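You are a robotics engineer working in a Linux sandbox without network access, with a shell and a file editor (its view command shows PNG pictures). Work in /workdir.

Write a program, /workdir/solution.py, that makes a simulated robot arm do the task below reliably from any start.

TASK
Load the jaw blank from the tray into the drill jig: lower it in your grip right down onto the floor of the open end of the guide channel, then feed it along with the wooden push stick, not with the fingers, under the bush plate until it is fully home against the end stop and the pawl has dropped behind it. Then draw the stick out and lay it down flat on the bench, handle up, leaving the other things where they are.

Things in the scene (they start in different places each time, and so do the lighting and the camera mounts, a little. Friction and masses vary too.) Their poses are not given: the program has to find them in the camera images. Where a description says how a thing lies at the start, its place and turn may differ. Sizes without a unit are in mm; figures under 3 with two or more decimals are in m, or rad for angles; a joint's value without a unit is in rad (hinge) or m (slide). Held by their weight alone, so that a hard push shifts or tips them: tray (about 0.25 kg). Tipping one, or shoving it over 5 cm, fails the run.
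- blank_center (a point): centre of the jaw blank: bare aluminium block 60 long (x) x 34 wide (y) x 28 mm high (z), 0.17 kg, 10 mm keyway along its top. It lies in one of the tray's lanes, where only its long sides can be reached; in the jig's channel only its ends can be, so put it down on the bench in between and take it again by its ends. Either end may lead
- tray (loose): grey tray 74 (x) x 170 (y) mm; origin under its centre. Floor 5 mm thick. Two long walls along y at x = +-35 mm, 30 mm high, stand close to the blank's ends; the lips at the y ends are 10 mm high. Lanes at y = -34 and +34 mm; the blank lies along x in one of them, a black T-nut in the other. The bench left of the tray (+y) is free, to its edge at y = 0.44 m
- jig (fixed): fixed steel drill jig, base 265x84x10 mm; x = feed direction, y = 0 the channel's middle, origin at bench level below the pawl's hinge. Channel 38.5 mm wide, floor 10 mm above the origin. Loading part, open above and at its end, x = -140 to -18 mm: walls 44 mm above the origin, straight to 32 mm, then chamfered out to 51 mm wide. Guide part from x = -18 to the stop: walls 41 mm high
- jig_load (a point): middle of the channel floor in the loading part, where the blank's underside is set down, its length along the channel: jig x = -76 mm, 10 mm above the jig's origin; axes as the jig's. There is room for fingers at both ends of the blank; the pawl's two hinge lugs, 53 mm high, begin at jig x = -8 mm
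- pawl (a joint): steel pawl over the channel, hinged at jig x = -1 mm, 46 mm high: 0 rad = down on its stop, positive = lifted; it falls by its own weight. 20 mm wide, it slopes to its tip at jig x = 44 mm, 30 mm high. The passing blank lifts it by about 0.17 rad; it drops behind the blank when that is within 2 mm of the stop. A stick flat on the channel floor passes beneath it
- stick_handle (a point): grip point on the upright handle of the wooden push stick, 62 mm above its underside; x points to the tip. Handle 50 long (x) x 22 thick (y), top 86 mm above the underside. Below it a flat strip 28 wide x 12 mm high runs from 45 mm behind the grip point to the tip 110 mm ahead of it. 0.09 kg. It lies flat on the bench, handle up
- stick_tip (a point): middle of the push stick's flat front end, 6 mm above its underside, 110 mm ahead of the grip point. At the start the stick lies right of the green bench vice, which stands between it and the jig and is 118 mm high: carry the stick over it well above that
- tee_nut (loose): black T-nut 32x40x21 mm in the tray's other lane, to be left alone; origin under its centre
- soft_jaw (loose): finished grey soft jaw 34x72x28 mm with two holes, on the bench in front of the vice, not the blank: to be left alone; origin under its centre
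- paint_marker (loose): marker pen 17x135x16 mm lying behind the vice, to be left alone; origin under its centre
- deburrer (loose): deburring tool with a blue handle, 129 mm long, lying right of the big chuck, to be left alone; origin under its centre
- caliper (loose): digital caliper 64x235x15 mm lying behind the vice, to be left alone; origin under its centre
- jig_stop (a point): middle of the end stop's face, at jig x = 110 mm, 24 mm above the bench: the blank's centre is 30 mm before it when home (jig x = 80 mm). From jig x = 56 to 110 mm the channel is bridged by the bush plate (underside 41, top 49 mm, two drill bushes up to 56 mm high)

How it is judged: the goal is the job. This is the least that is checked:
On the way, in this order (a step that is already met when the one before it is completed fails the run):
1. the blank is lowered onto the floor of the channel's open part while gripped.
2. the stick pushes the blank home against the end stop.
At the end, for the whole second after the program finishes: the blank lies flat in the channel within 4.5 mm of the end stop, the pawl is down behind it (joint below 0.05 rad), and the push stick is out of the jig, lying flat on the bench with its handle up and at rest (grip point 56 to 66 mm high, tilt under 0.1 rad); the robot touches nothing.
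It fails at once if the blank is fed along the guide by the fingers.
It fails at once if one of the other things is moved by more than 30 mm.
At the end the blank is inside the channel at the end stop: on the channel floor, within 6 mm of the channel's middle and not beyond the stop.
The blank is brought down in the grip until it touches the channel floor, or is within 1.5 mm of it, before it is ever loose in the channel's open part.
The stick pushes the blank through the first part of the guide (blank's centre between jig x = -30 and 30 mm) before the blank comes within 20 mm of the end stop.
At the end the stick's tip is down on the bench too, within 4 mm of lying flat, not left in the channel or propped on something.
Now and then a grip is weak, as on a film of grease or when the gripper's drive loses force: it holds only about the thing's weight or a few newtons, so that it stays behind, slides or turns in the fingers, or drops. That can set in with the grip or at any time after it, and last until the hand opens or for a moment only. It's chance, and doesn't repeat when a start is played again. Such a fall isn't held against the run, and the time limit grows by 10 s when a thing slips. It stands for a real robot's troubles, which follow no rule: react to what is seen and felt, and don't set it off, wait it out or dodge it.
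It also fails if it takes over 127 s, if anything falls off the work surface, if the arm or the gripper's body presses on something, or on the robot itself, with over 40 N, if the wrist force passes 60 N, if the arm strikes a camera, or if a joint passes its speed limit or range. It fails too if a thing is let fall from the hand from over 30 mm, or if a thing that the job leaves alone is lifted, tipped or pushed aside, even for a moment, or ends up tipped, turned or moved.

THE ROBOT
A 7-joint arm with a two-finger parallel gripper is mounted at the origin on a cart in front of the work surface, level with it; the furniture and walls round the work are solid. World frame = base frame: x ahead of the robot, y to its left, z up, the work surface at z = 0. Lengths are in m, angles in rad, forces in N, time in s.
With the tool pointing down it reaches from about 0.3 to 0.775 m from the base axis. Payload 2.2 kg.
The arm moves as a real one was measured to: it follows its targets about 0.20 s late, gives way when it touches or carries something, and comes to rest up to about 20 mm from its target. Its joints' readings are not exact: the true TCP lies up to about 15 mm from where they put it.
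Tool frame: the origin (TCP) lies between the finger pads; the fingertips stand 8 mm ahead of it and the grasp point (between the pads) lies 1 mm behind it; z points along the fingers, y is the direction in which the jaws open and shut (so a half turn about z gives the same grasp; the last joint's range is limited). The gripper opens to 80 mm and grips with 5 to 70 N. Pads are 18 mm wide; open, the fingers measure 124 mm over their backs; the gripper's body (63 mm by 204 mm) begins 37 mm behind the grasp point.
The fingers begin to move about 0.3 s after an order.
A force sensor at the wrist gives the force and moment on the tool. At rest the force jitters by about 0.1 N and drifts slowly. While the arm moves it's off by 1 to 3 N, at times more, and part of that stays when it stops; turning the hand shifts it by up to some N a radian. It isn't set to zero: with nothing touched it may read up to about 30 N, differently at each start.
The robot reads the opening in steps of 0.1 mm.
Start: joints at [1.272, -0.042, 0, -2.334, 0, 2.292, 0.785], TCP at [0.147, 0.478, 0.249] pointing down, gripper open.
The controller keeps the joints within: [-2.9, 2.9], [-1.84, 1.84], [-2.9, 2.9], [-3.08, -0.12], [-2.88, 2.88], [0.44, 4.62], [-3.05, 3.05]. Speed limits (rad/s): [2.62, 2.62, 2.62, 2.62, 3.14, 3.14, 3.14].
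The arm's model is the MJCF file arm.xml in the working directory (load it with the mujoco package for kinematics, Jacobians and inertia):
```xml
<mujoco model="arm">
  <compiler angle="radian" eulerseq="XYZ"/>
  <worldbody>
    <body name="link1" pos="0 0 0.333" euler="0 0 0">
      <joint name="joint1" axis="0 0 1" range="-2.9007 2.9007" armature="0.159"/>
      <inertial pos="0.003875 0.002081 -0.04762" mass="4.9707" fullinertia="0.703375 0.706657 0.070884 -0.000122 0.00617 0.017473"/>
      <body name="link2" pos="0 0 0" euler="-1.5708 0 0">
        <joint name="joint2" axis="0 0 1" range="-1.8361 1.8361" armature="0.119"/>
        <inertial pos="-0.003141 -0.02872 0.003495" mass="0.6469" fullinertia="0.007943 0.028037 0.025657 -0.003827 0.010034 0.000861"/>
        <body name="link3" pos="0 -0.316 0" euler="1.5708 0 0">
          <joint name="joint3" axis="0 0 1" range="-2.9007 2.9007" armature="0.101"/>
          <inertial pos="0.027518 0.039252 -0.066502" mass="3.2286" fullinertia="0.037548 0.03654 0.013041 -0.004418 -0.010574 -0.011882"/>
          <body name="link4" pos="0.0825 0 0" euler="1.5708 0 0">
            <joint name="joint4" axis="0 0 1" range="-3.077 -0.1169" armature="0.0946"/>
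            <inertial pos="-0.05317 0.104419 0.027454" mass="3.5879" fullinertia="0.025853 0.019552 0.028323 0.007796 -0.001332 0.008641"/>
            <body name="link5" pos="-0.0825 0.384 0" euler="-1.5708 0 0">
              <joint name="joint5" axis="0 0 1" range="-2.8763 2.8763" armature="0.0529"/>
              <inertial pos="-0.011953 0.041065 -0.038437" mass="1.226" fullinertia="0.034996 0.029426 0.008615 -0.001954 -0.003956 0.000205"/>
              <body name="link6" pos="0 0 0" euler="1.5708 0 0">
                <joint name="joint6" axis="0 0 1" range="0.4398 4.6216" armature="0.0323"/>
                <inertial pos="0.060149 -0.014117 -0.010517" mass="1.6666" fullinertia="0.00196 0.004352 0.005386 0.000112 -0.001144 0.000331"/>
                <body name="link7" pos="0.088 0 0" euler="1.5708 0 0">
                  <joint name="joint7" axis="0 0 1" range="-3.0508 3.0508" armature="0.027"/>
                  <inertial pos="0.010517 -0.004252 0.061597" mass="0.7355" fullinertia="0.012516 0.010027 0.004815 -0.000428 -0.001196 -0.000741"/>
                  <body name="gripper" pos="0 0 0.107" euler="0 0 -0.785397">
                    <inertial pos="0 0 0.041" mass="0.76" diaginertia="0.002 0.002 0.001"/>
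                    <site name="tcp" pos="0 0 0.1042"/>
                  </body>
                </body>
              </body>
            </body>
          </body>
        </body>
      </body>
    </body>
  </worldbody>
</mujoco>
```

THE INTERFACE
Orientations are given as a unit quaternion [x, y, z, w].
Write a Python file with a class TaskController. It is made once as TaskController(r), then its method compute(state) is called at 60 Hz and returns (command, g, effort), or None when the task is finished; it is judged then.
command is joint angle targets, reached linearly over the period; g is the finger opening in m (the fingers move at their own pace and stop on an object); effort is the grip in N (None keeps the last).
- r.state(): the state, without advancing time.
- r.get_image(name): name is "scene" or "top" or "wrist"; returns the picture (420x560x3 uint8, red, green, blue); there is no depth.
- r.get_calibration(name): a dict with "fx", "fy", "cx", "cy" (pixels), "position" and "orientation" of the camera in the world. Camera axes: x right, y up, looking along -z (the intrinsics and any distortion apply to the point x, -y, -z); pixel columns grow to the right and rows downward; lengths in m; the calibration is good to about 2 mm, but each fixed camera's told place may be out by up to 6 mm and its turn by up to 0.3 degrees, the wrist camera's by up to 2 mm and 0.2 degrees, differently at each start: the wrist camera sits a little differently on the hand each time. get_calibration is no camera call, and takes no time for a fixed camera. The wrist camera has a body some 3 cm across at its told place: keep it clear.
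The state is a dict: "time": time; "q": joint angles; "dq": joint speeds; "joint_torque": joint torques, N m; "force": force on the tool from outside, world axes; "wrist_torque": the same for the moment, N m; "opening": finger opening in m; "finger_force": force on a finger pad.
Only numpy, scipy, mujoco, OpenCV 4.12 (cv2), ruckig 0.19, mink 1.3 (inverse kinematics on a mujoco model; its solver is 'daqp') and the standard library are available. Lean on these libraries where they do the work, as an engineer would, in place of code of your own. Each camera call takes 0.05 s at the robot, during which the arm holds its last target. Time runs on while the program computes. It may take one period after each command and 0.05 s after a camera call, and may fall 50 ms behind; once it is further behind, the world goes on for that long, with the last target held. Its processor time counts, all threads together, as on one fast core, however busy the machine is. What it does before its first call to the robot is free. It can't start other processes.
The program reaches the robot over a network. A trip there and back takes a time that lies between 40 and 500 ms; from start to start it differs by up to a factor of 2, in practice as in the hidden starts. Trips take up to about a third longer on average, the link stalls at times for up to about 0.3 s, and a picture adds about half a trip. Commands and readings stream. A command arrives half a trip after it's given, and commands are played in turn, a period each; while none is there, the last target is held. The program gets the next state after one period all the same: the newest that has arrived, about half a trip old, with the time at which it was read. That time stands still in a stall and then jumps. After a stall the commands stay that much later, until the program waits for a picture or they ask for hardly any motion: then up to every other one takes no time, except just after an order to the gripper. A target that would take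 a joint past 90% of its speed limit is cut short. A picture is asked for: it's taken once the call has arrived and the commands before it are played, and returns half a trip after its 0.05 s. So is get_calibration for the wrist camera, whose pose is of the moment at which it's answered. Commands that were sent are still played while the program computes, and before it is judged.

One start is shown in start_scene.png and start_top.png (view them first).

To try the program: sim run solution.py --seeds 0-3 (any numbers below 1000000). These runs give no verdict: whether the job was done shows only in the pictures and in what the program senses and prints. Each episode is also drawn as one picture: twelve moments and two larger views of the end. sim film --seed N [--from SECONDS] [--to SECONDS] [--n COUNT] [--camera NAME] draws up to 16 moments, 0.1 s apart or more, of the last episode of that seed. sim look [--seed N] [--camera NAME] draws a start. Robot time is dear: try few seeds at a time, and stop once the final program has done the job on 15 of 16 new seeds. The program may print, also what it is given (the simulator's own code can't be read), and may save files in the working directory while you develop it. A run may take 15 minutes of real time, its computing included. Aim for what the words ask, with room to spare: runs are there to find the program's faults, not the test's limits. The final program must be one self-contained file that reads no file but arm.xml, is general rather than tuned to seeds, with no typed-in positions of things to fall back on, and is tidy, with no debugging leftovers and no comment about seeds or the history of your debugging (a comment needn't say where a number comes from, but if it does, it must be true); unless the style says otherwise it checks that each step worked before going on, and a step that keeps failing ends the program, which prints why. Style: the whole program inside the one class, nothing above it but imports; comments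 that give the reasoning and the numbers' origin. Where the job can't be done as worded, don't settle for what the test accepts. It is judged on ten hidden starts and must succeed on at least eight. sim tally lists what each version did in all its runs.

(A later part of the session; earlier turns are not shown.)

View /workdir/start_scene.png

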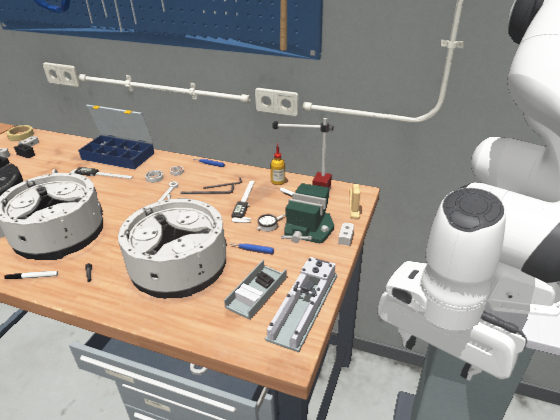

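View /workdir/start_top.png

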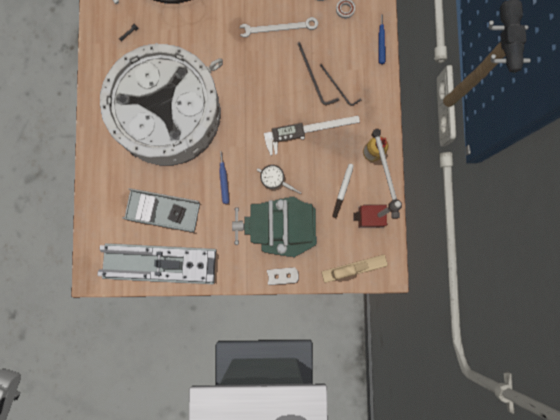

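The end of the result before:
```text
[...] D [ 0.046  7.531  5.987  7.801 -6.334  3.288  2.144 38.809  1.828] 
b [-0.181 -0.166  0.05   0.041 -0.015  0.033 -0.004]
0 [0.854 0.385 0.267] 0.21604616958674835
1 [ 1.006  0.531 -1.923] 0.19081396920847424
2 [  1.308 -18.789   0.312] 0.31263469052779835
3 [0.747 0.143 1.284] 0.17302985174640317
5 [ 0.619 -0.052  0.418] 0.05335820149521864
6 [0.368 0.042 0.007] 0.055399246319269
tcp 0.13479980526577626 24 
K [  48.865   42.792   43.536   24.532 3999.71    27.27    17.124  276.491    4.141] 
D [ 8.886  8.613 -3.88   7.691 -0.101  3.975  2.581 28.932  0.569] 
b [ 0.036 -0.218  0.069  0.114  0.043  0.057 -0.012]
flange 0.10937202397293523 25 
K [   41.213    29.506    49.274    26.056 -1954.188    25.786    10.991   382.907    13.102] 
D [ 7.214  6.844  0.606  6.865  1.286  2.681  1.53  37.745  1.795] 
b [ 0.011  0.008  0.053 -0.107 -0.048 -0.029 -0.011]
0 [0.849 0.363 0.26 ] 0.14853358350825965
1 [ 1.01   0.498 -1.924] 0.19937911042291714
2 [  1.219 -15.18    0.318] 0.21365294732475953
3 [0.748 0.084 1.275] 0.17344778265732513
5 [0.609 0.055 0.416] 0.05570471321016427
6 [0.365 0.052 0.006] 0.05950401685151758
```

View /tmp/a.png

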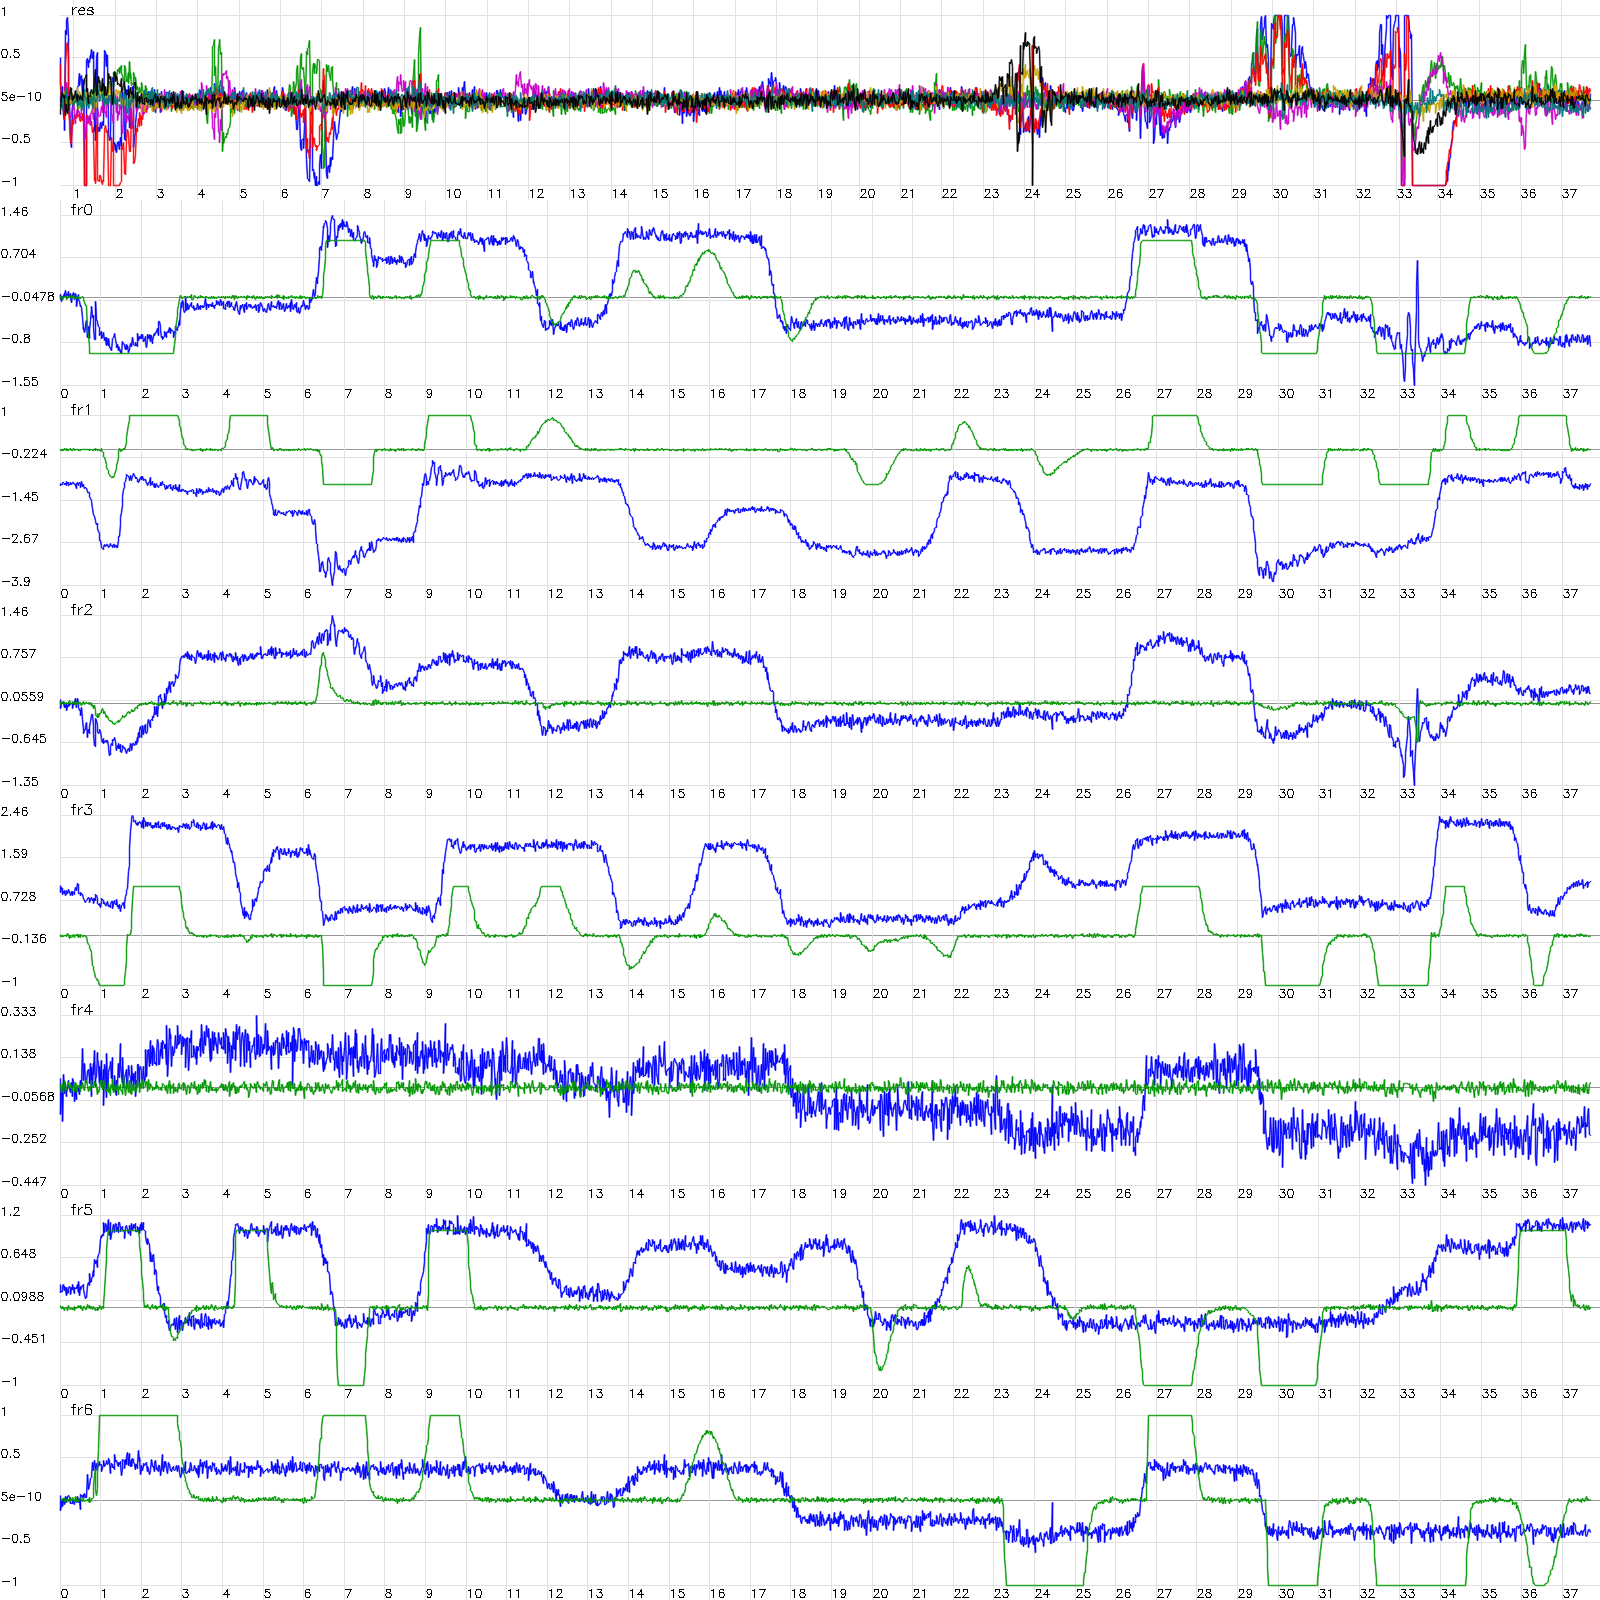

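```bash
cd /workdir; cat > dev/a4.py <<'E'
import numpy as np, cv2, pickle, mujoco,glob
from scipy.signal import savgol_filter
np.set_printoptions(precision=3,suppress=True,linewidth=170)
m=mujoco.MjModel.from_xml_path('arm.xml'); D=mujoco.MjData(m)
AA=[];yy=[]
for f in sorted(glob.glob('data/p1_*')):
  log,pics=pickle.load(open(f,'rb'))
  q=np.array([l[0]['q'] for l in log]); c=np.array([l[1] for l in log]); tau=np.array([l[0]['joint_torque'] for l in log]);dq=np.array([l[0]['dq'] for l in log])
  for i in range(40,len(q)):
    if np.abs(c[i]-c[i-28]).max()>1e-9: continue
    D.qpos[:]=q[i];D.qvel[:]=dq[i]; mujoco.mj_forward(m,D); J=np.zeros((6,7)); mujoco.mj_jacBody(m,D,J[:3],J[3:],8)
    e=c[i]-q[i]; Jp=J[:3].T@J[:3]; Jr=J[3:].T@J[3:]
    AA.append(np.c_[np.diag(e),Jp@e,Jr@e,-np.diag(dq[i]),-Jp@dq[i],-Jr@dq[i],np.eye(7)]); yy.append(tau[i]-D.qfrc_bias)
A=np.vstack(AA);y=np.concatenate(yy)
x=np.linalg.lstsq(A,y,rcond=None)[0]; print(x[:9],x[9:18],x[18:],np.std(A@x-y))
for kx in (400,):
  x=np.r_[40,30,50,25,35,25,10,kx,15,4,6,5,5,3,2,1,37,2,np.zeros(7)]; r=(A@x-y).reshape(-1,7); print(r.mean(0),r.std(0))
log,pics=pickle.load(open(sorted(glob.glob('data/p1_*'))[0],'rb'))
w=[p for p in pics if p[0]=='wrist']
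z=lambda im,f:cv2.resize(im[...,::-1],None,fx=f,fy=f,interpolation=cv2.INTER_CUBIC)
cv2.imwrite('/tmp/a.png',np.vstack([z(w[2][1][60:260,130:560],4),z(w[3][1][50:290,130:560],4)]))
cv2.imwrite('/tmp/b.png',np.hstack([z(w[8][1][180:420,270:380],5),z(w[1][1][60:300,10:180],5)]))
cv2.imwrite('/tmp/c.png',np.vstack([z(w[1][1][290:420,100:560],3),z(w[3][1][290:420,100:560],3),z(w[7][1][290:420,100:560],3)]))
E
python dev/a4.py
```

View /tmp/a.png

View /tmp/b.png

View /tmp/c.png

```text
[  39.749   29.687   50.122   25.393 -283.111   25.833   10.149  394.425   14.821] [  6.179   8.092 -15.201   6.652  -1.438   2.332   1.151  25.686   1.901] [ 0.001  0.063  0.035 -0.147 -0.036 -0.045 -0.007] 0.06185644829513842
[-0.    -0.084 -0.033  0.167  0.033  0.054  0.007] [0.058 0.072 0.068 0.072 0.056 0.064 0.05 ]
```

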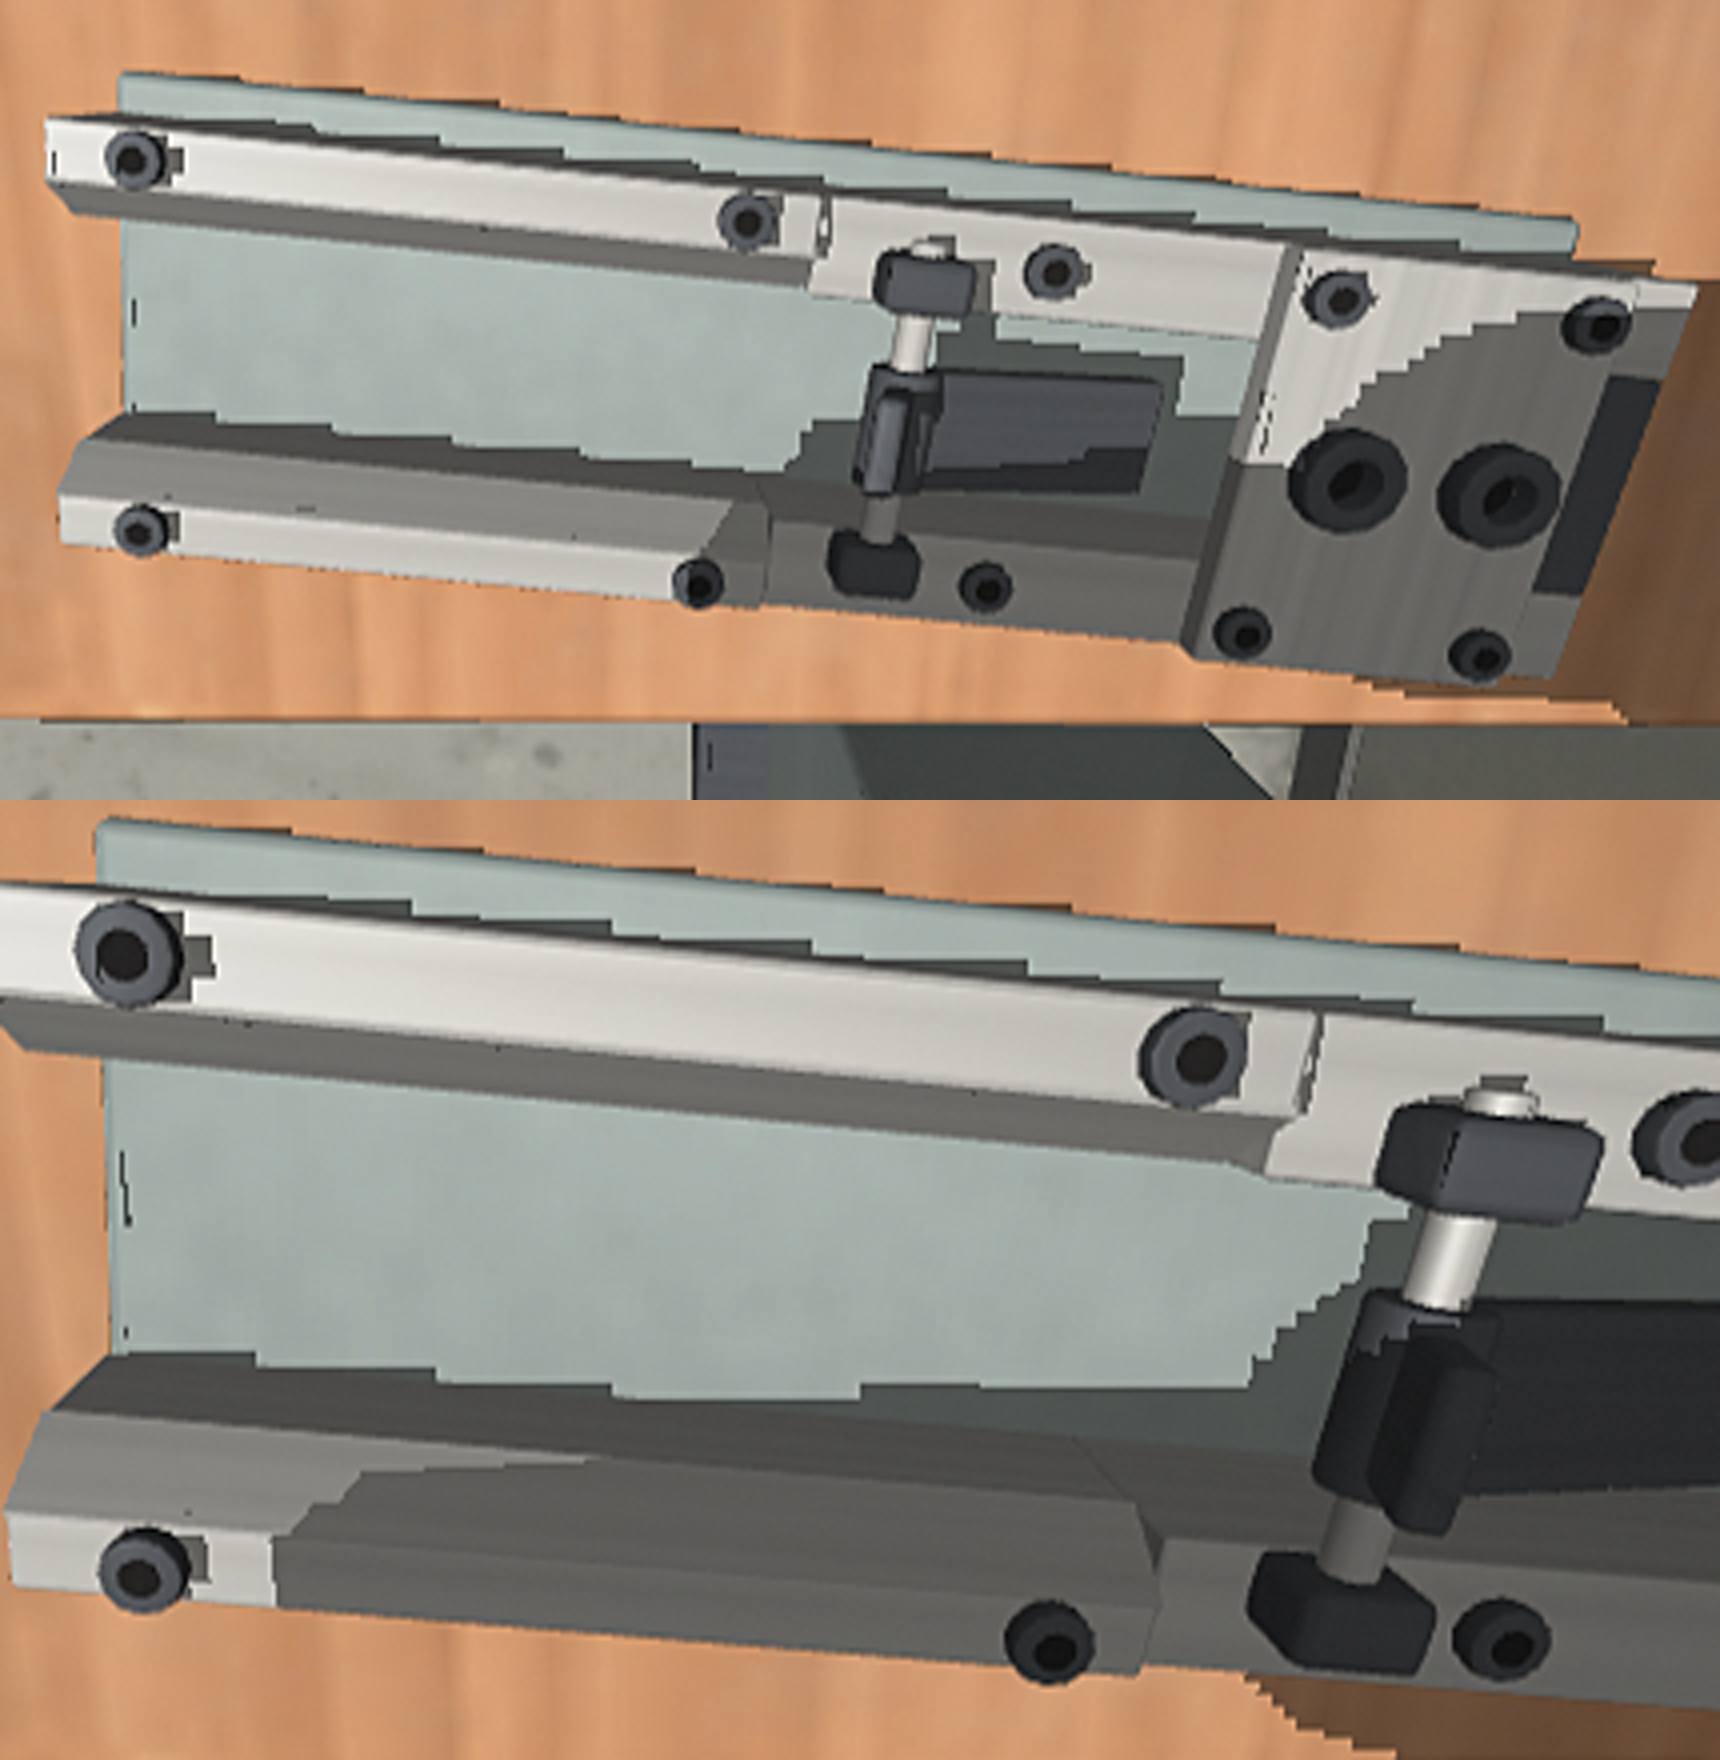

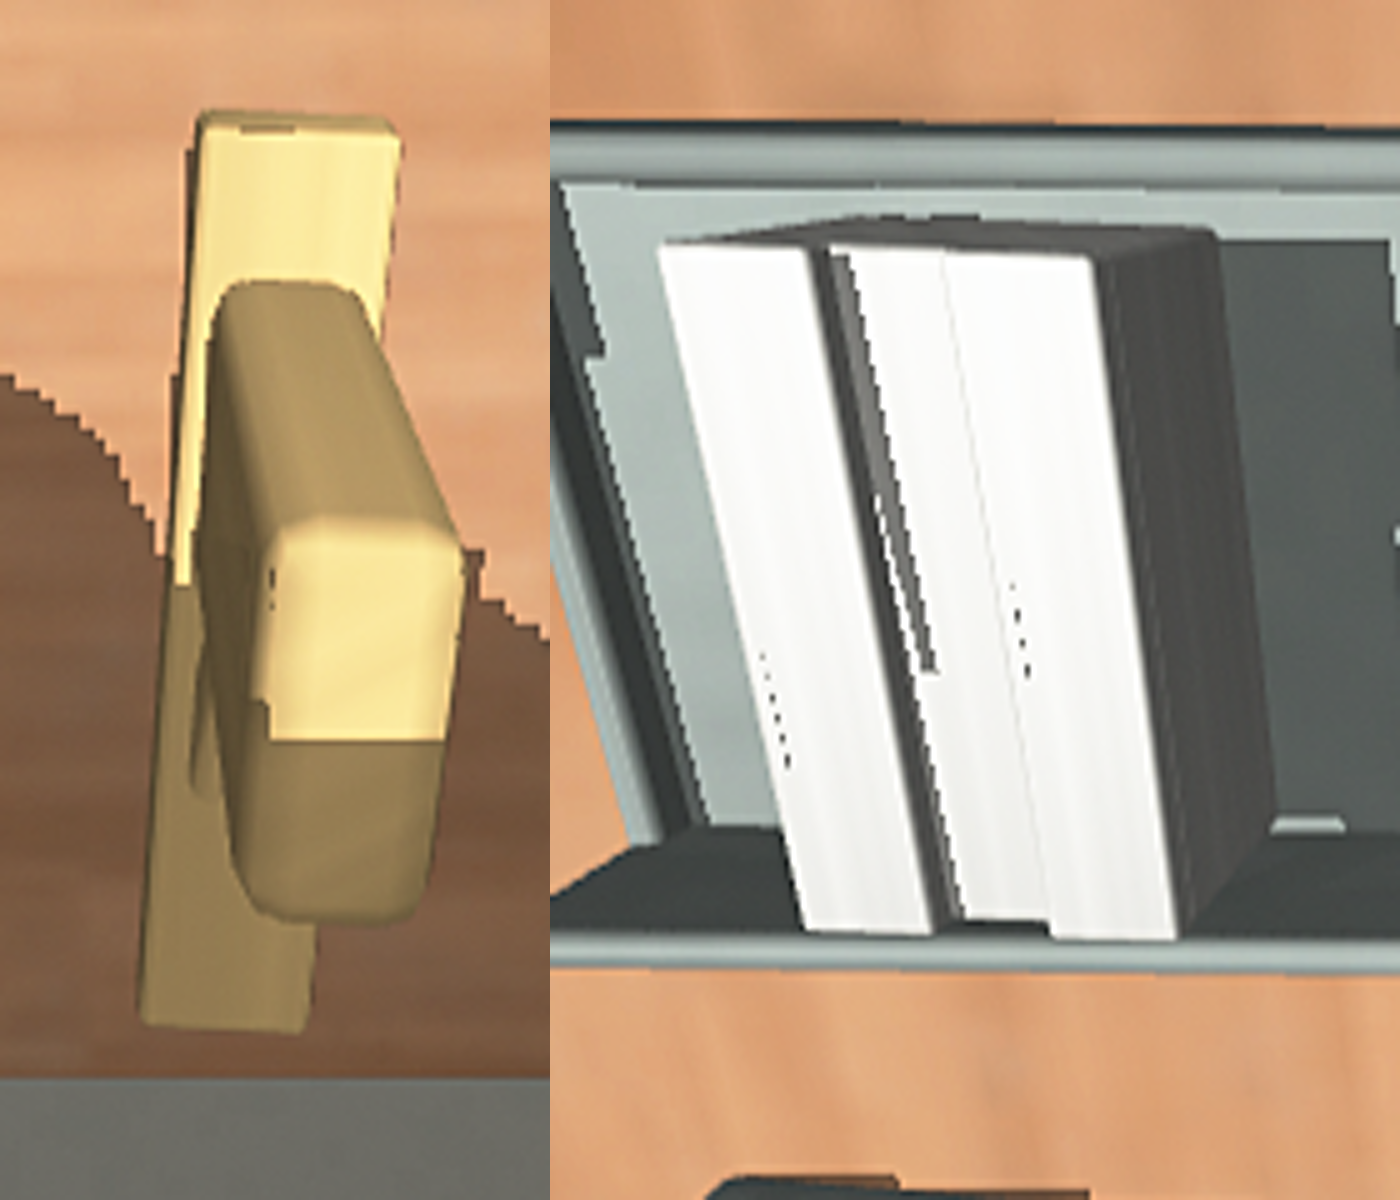

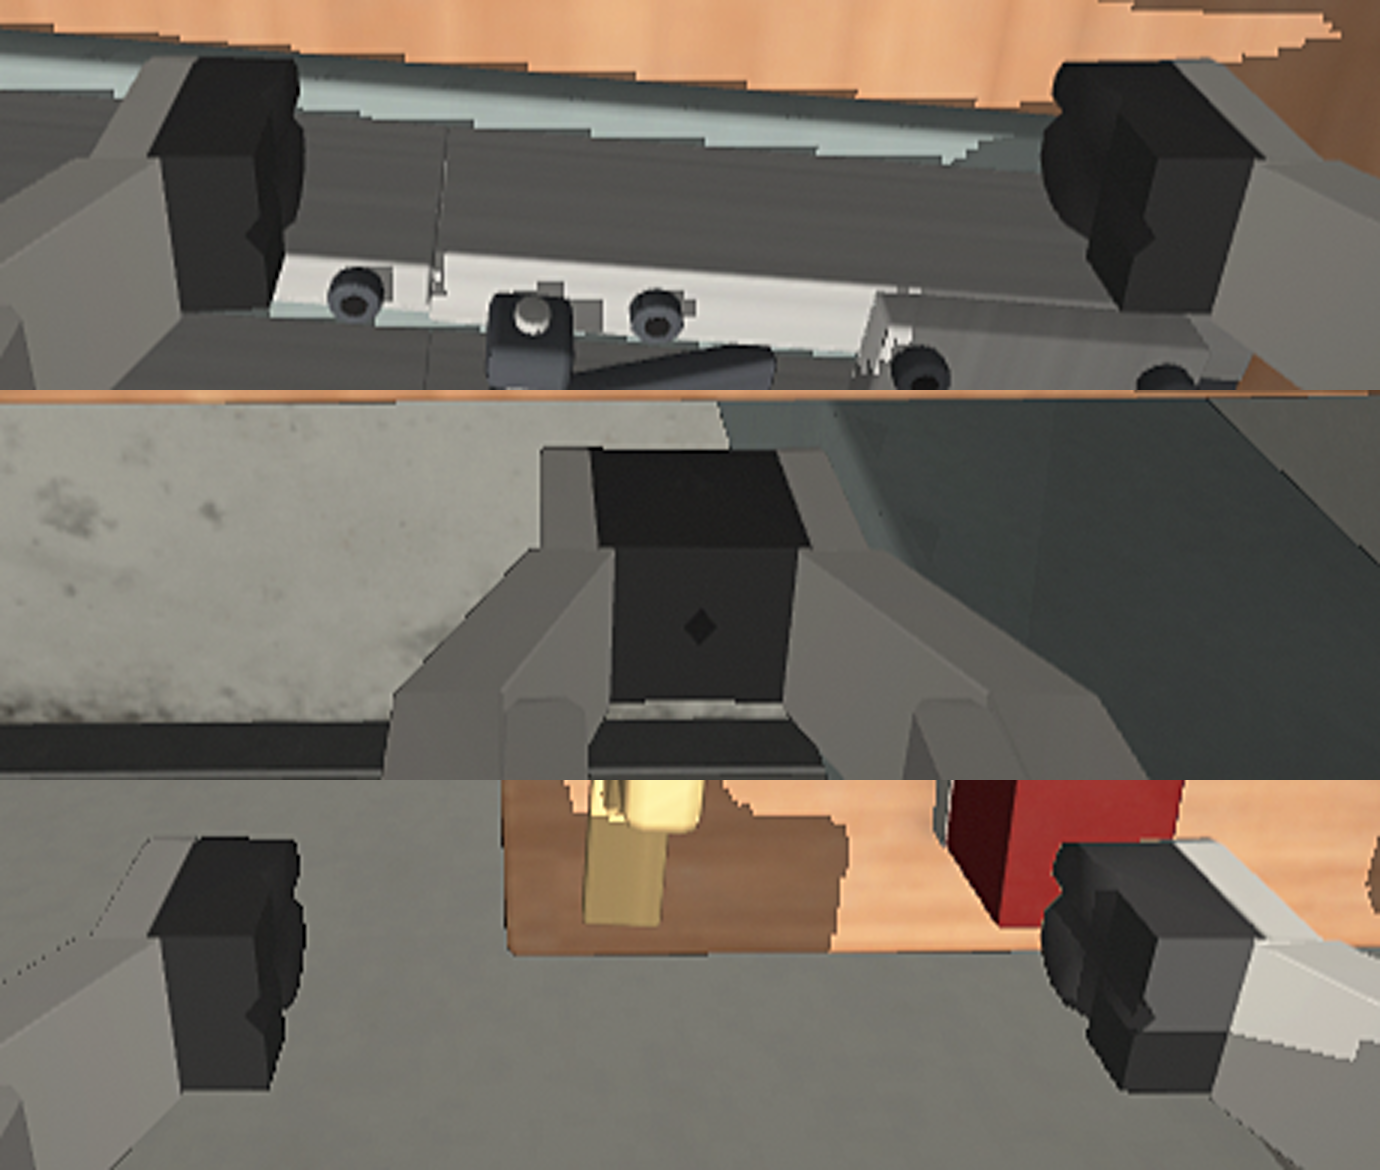

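```bash
cd /workdir; cat > dev/common.py <<'E'
import numpy as np, cv2, pickle, mujoco,glob
from scipy.spatial.transform import Rotation as R
from scipy.optimize import least_squares
np.set_printoptions(precision=4,suppress=True,linewidth=170)
m=mujoco.MjModel.from_xml_path('/workdir/arm.xml'); D=mujoco.MjData(m)
def fk(q):
    D.qpos[:]=q; mujoco.mj_kinematics(m,D); T=np.eye(4); T[:3,3]=D.site_xpos[0]; T[:3,:3]=D.site_xmat[0].reshape(3,3); return T
def camT(c):
    T=np.eye(4); T[:3,3]=c['position']; T[:3,:3]=R.from_quat(c['orientation']).as_matrix()@np.diag([1,-1,-1.]); return T
def proj(c,T,P):
    X=(P-T[:3,3])@T[:3,:3]; return np.stack([c['cx']+c['fx']*X[...,0]/X[...,2],c['cy']+c['fy']*X[...,1]/X[...,2]],-1)
def back(c,T,uv,z):
    d=np.c_[(uv[:,0]-c['cx'])/c['fx'],(uv[:,1]-c['cy'])/c['fy'],np.ones(len(uv))]@T[:3,:3].T
    return T[:3,3]+d*((z-T[2,3])/d[:,2])[:,None]
def pose(v):
    T=np.eye(4); T[:3,3]=v[:3]; T[:3,:3]=R.from_rotvec(v[3:]).as_matrix(); return T
def dots(im):
    g=np.log(im.astype('f4').mean(2)+4); 
    cl=cv2.morphologyEx(g,cv2.MORPH_CLOSE,cv2.getStructuringElement(cv2.MORPH_ELLIPSE,(3,3)))
    out=[]
    gi=im.astype('f4').mean(2)
    for th in (10,13,16,20,25,31,38,46):
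        n,l,s,c=cv2.connectedComponentsWithStats((gi<th).astype('u1'),connectivity=4)
        for i in range(1,n):
            x,y,w,h,a=s[i]
            if 10<a<260 and a>.62*w*h and .55<w/h<1.8: out.append((*c[i],a,th))
    return np.array(out)
E
cat > dev/a5.py <<'E'
from common import *
ims=[]
for f in sorted(glob.glob('data/p1_*')):
    log,pics=pickle.load(open(f,'rb'))
    w=[p for p in pics if p[0]=='wrist']
    for k in (0,2,3,4,6):
        n,im,c,st=w[k]; d=dots(im); o=im[...,::-1].copy()
        for x in d: cv2.circle(o,(int(x[0]),int(x[1])),9,(0,0,255))
        ims.append(o)
        if k==2:
            P=back(c,camT(c),d[:,:2],.048); print(np.c_[d,P[:,:2]][np.argsort(d[:,0])])
cv2.imwrite('/tmp/a.png',np.vstack([np.hstack(ims[i:i+3]) for i in (0,3,6)]))
E
python dev/a5.py
```

View /tmp/a.png

```text
[[162.1111  99.7222  36.      46.       0.4865   0.3362]
 [162.1515  99.6061  33.      38.       0.4866   0.3362]
 [163.95   193.1     20.      38.       0.4257   0.3408]
 [164.0909 193.0909  22.      46.       0.4258   0.3407]
 [304.125  206.375   16.      20.       0.4172   0.245 ]
 [304.24   206.4     25.      25.       0.4172   0.245 ]
 [304.2857 206.8     35.      38.       0.4169   0.2449]
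 [304.3103 206.4483  29.      31.       0.4172   0.2449]
 [304.413  206.8696  46.      46.       0.4169   0.2448]
 [316.4138 115.2759  29.      38.       0.4783   0.2397]
 [316.5    115.5     32.      46.       0.4781   0.2396]
 [343.9091 178.6364  11.      46.       0.4372   0.2191]
 [376.0435 206.4457  92.      46.       0.4177   0.1953]
 [376.6316 207.3684  19.      20.       0.417    0.1948]
 [376.6333 207.4667  30.      31.       0.417    0.1948]
 [376.6765 207.4118  34.      38.       0.417    0.1948]
 [376.7917 207.2917  24.      25.       0.4171   0.1947]
 [393.5667 127.8     30.      46.       0.4711   0.1899]
 [393.5926 127.9259  27.      38.       0.471    0.1898]
 [441.3043 218.7826  23.      20.       0.4091   0.1485]
 [441.44   218.92    25.      25.       0.409    0.1484]
 [441.5    219.      28.      31.       0.4089   0.1484]
 [441.5    219.      36.      38.       0.4089   0.1484]
 [465.4    134.7333  30.      38.       0.4672   0.1429]
 [465.5152 134.697   33.      46.       0.4673   0.1429]
 [466.2264 179.9434  53.      25.       0.4373   0.1365]
 [468.6641 180.6336 131.      38.       0.4368   0.1348]
 [499.1382 223.1951 123.      46.       0.4062   0.1072]
 [501.1176 224.4706  17.      20.       0.4052   0.1055]
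 [501.129  224.5484  31.      31.       0.4052   0.1055]
 [501.1351 224.7027  37.      38.       0.4051   0.1055]
 [507.1318 184.4419 129.      38.       0.4344   0.1082]
 [530.7021 141.8936  47.      38.       0.4632   0.0995]
 [530.75   141.525   40.      31.       0.4634   0.0996]
 [530.7838 141.4595  37.      25.       0.4634   0.0995]
 [530.8    141.2333  30.      20.       0.4636   0.0996]]
[[193.3889 225.4444  18.      31.       0.4022   0.3224]
 [193.3913 225.2174  23.      38.       0.4024   0.3224]
 [193.5357 225.3571  28.      46.       0.4023   0.3223]]
```

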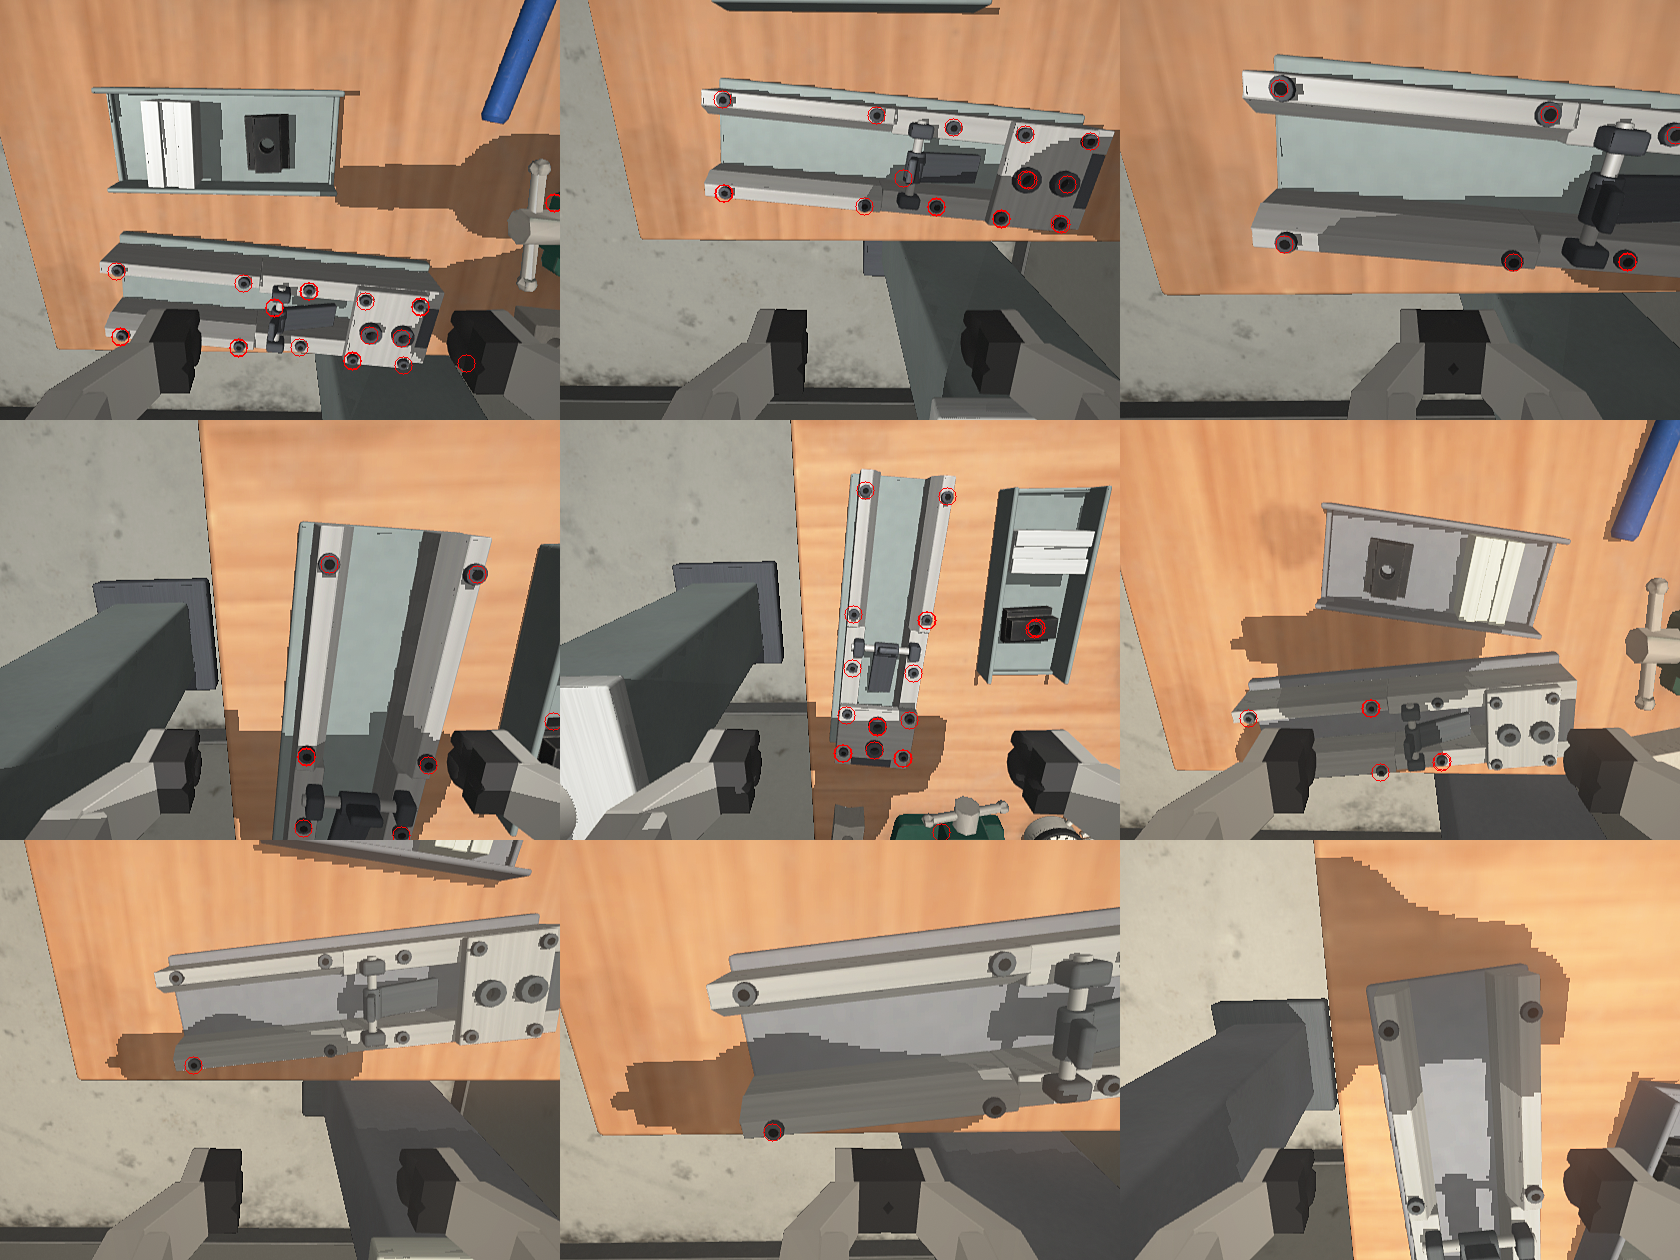

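```bash
cd /workdir; cat >> dev/common.py <<'E'
def dots(im,c,T,z=.049,rad=.0023):
    gi=im.astype('f4').mean(2); out=[]
    for th in 12*1.12**np.arange(22):
        n,l,s,ce=cv2.connectedComponentsWithStats((gi<th).astype('u1'),connectivity=4)
        w,h,a=s[:,2],s[:,3],s[:,4]
        P=back(c,T,ce,z); dep=(P-T[:3,3])@T[:3,2]; ray=P-T[:3,3]; rn=np.linalg.norm(ray,axis=1)
        ea=np.pi*(rad*c['fx']/dep)**2*np.abs(ray[:,2])/dep
        ok=(a>.55*ea)&(a<1.5*ea)&(a>.6*w*h)&(w<1.9*h)&(h<1.9*w)&(a>7)
        out+= [(*ce[i],a[i]/ea[i]) for i in np.where(ok)[0]]
    out=np.array(out); res=[]
    while len(out):
        k=np.hypot(*(out[:,:2]-out[0,:2]).T)<2; res.append((*np.median(out[k],0),k.sum())); out=out[~k]
    return np.array(res)
E
cat > dev/a6.py <<'E'
from common import *
def S(v): 
    x=v[:5];y=v[5:8];z=v[8:11]; k=[0,0,1,2,2]
    return np.array([[x[i],s*y[k[i]],z[k[i]]] for i in range(5) for s in (1,-1)])
v0=np.array([-.126,-.03,.02,.066,.108,.0305,.027,.029,.048,.045,.053])
obs=[];init=[(.447,.213,-1.57-.08),(.4355,.222,-1.57+.11)]
for si,f in enumerate(sorted(glob.glob('data/p1_*'))):
    log,pics=pickle.load(open(f,'rb'))
    w=[p for p in pics if p[0]=='wrist']; c=w[0][2]; M=np.linalg.inv(fk(w[0][3]['q']))@camT(c)
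    for k in (0,1,2,3,4,5,6):
        n,im,c,st=w[k]; T=camT(c); d=dots(im,c,T); P=back(c,T,d[:,:2],.049)
        J=pose([*init[si][:2],0,0,0,init[si][2]]); W=S(v0)@J[:3,:3].T+J[:3,3]
        df=P[None,:,:2]-W[:,None,:2]; cand=df.reshape(-1,2); cand=cand[np.hypot(*cand.T)<.02]
        if not len(cand): continue
        sc=[np.sum(np.exp(-(np.linalg.norm(df-t,axis=2).min(1)/.005)**2)) for t in cand]; t=cand[np.argmax(sc)]
        e=np.linalg.norm(df-t,axis=2); ok=e.min(1)<.007
        print(si,k,len(d),ok.sum(),t,d[e.argmin(1)[ok],2:].T)
        obs.append((si,st['q'],np.where(ok)[0],d[e.argmin(1)[ok],:2]))
print(M)
def res(x,mode):
    v=x[:11].copy(); r=[]
    for si,q,i,uv in obs:
        u=x[11+si*16:27+si*16]; J=pose([u[0],u[1],0,0,0,u[2]]); dq=u[3:10] if mode==0 else x[14:21]
        T=fk(q+dq)@pose(u[10:16])@M
        r.append((proj(c,T,S(v)[i]@J[:3,:3].T+J[:3,3])-uv).ravel())
    for si in (0,1):
        u=x[11+si*16:27+si*16]; r+=[u[3:10]/.02*.3,u[10:13]/.0015*.3,u[13:]/.002*.3]
    r.append([(v[1]+.03)*1e4,(v[8]-.048)*300])
    return np.concatenate(r)
for mode in (0,1):
    x0=np.r_[v0,init[0],np.zeros(13),init[1],np.zeros(13)]
    s=least_squares(res,x0,args=(mode,),loss='soft_l1',f_scale=.5,x_scale=.001); x=s.x
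    print(x[:11]*1000,'\n',x[11:27]*1000,'\n',x[27:]*1000,np.sqrt(np.mean(s.fun**2)),np.median(np.abs(s.fun)))
E
python dev/a6.py
```

```text
0 0 12 7 [-0.0016 -0.005 ] [[0.8613 0.9753 0.8788 0.7731 0.7622 0.75   0.8111]
 [7.     7.     8.     6.     7.     6.     7.    ]]
0 1 4 3 [-0.0033 -0.0034] [[0.8266 0.8264 0.8427]
 [8.     7.     7.    ]]
0 2 17 10 [-0.0015 -0.0008] [[ 0.8702  0.8061  0.7972  0.8438  0.8524  0.879   0.9816  0.8494  1.0025  0.9622]
 [10.      7.      8.      7.      8.      7.      8.      7.      7.      7.    ]]
0 3 6 6 [-0.0024  0.0026] [[0.9502 0.8928 0.9648 0.9569 0.7771 0.9106]
 [9.     8.     8.     7.     8.     8.    ]]
0 4 7 6 [-0.0006  0.0002] [[0.9431 0.8973 0.8979 0.91   0.985  0.8894]
 [7.     7.     7.     7.     7.     7.    ]]
0 5 2 2 [ 0.0048 -0.005 ] [[1.0407 0.9323]
 [7.     7.    ]]
0 6 17 10 [ 0.0016 -0.0048] [[0.9262 0.8533 0.854  0.6914 0.8262 0.8157 0.781  0.889  0.8199 0.9446]
 [7.     8.     6.     7.     7.     6.     7.     7.     7.     7.    ]]
1 0 12 4 [0.002  0.0172] [[0.7862 0.7831 0.9033 0.9156]
 [7.     2.     5.     7.    ]]
1 1 3 1 [-0.0039  0.0182] [[1.0599]
 [7.    ]]
1 3 5 5 [ 0.0094 -0.0175] [[0.9562 0.9019 0.9942 0.9854 0.9007]
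 [6.     7.     5.     3.     5.    ]]
1 6 11 4 [0.0095 0.0135] [[0.899  1.0297 0.9825 0.818 ]
 [4.     4.     6.     7.    ]]
[[-0.0006 -0.9452 -0.3264  0.071 ]
 [ 1.     -0.0006 -0.     -0.0162]
 [-0.0002 -0.3264  0.9452 -0.0836]
 [ 0.      0.      0.      1.    ]]
[-125.0874  -30.       19.7981   61.8536  102.9985   30.159    26.9455   28.0488   47.6739   44.5271   52.5572] 
 [  437.627    216.8223 -1668.2999    -0.         3.198      7.0075    -6.5521    31.2157    -0.9628    -4.415      0.899      0.6248    -0.0732     1.5536    -0.5325
    -0.0438] 
 [  539.6155   299.4488 -1378.2914     0.       230.04      17.7746   353.3804     4.1888   -29.0896   -39.5397    -2.8879   -15.3913    -0.1081    -2.9994     0.7577
    -0.216 ] 2.01377896534089 0.10727938175654117
[-124.9316  -30.       19.7075   51.9752   89.7607   30.0998   26.9025   23.7634   48.8087   45.8596   70.5246] 
 [  438.4081   215.939  -1669.7131    -0.0001     2.9067     5.083     -7.9201    31.0421     2.397    -10.4786     0.9721     0.7748    -1.0459     2.4376    -4.0484
     6.7959] 
 [  420.2094   228.8601 -1194.8392     0.         0.        -0.        -0.         0.        -0.        -0.       -44.2014   -10.6413     4.4526    -3.0153    94.7415
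  -292.8136] 5.1694832549175045 0.24207926793593731
```

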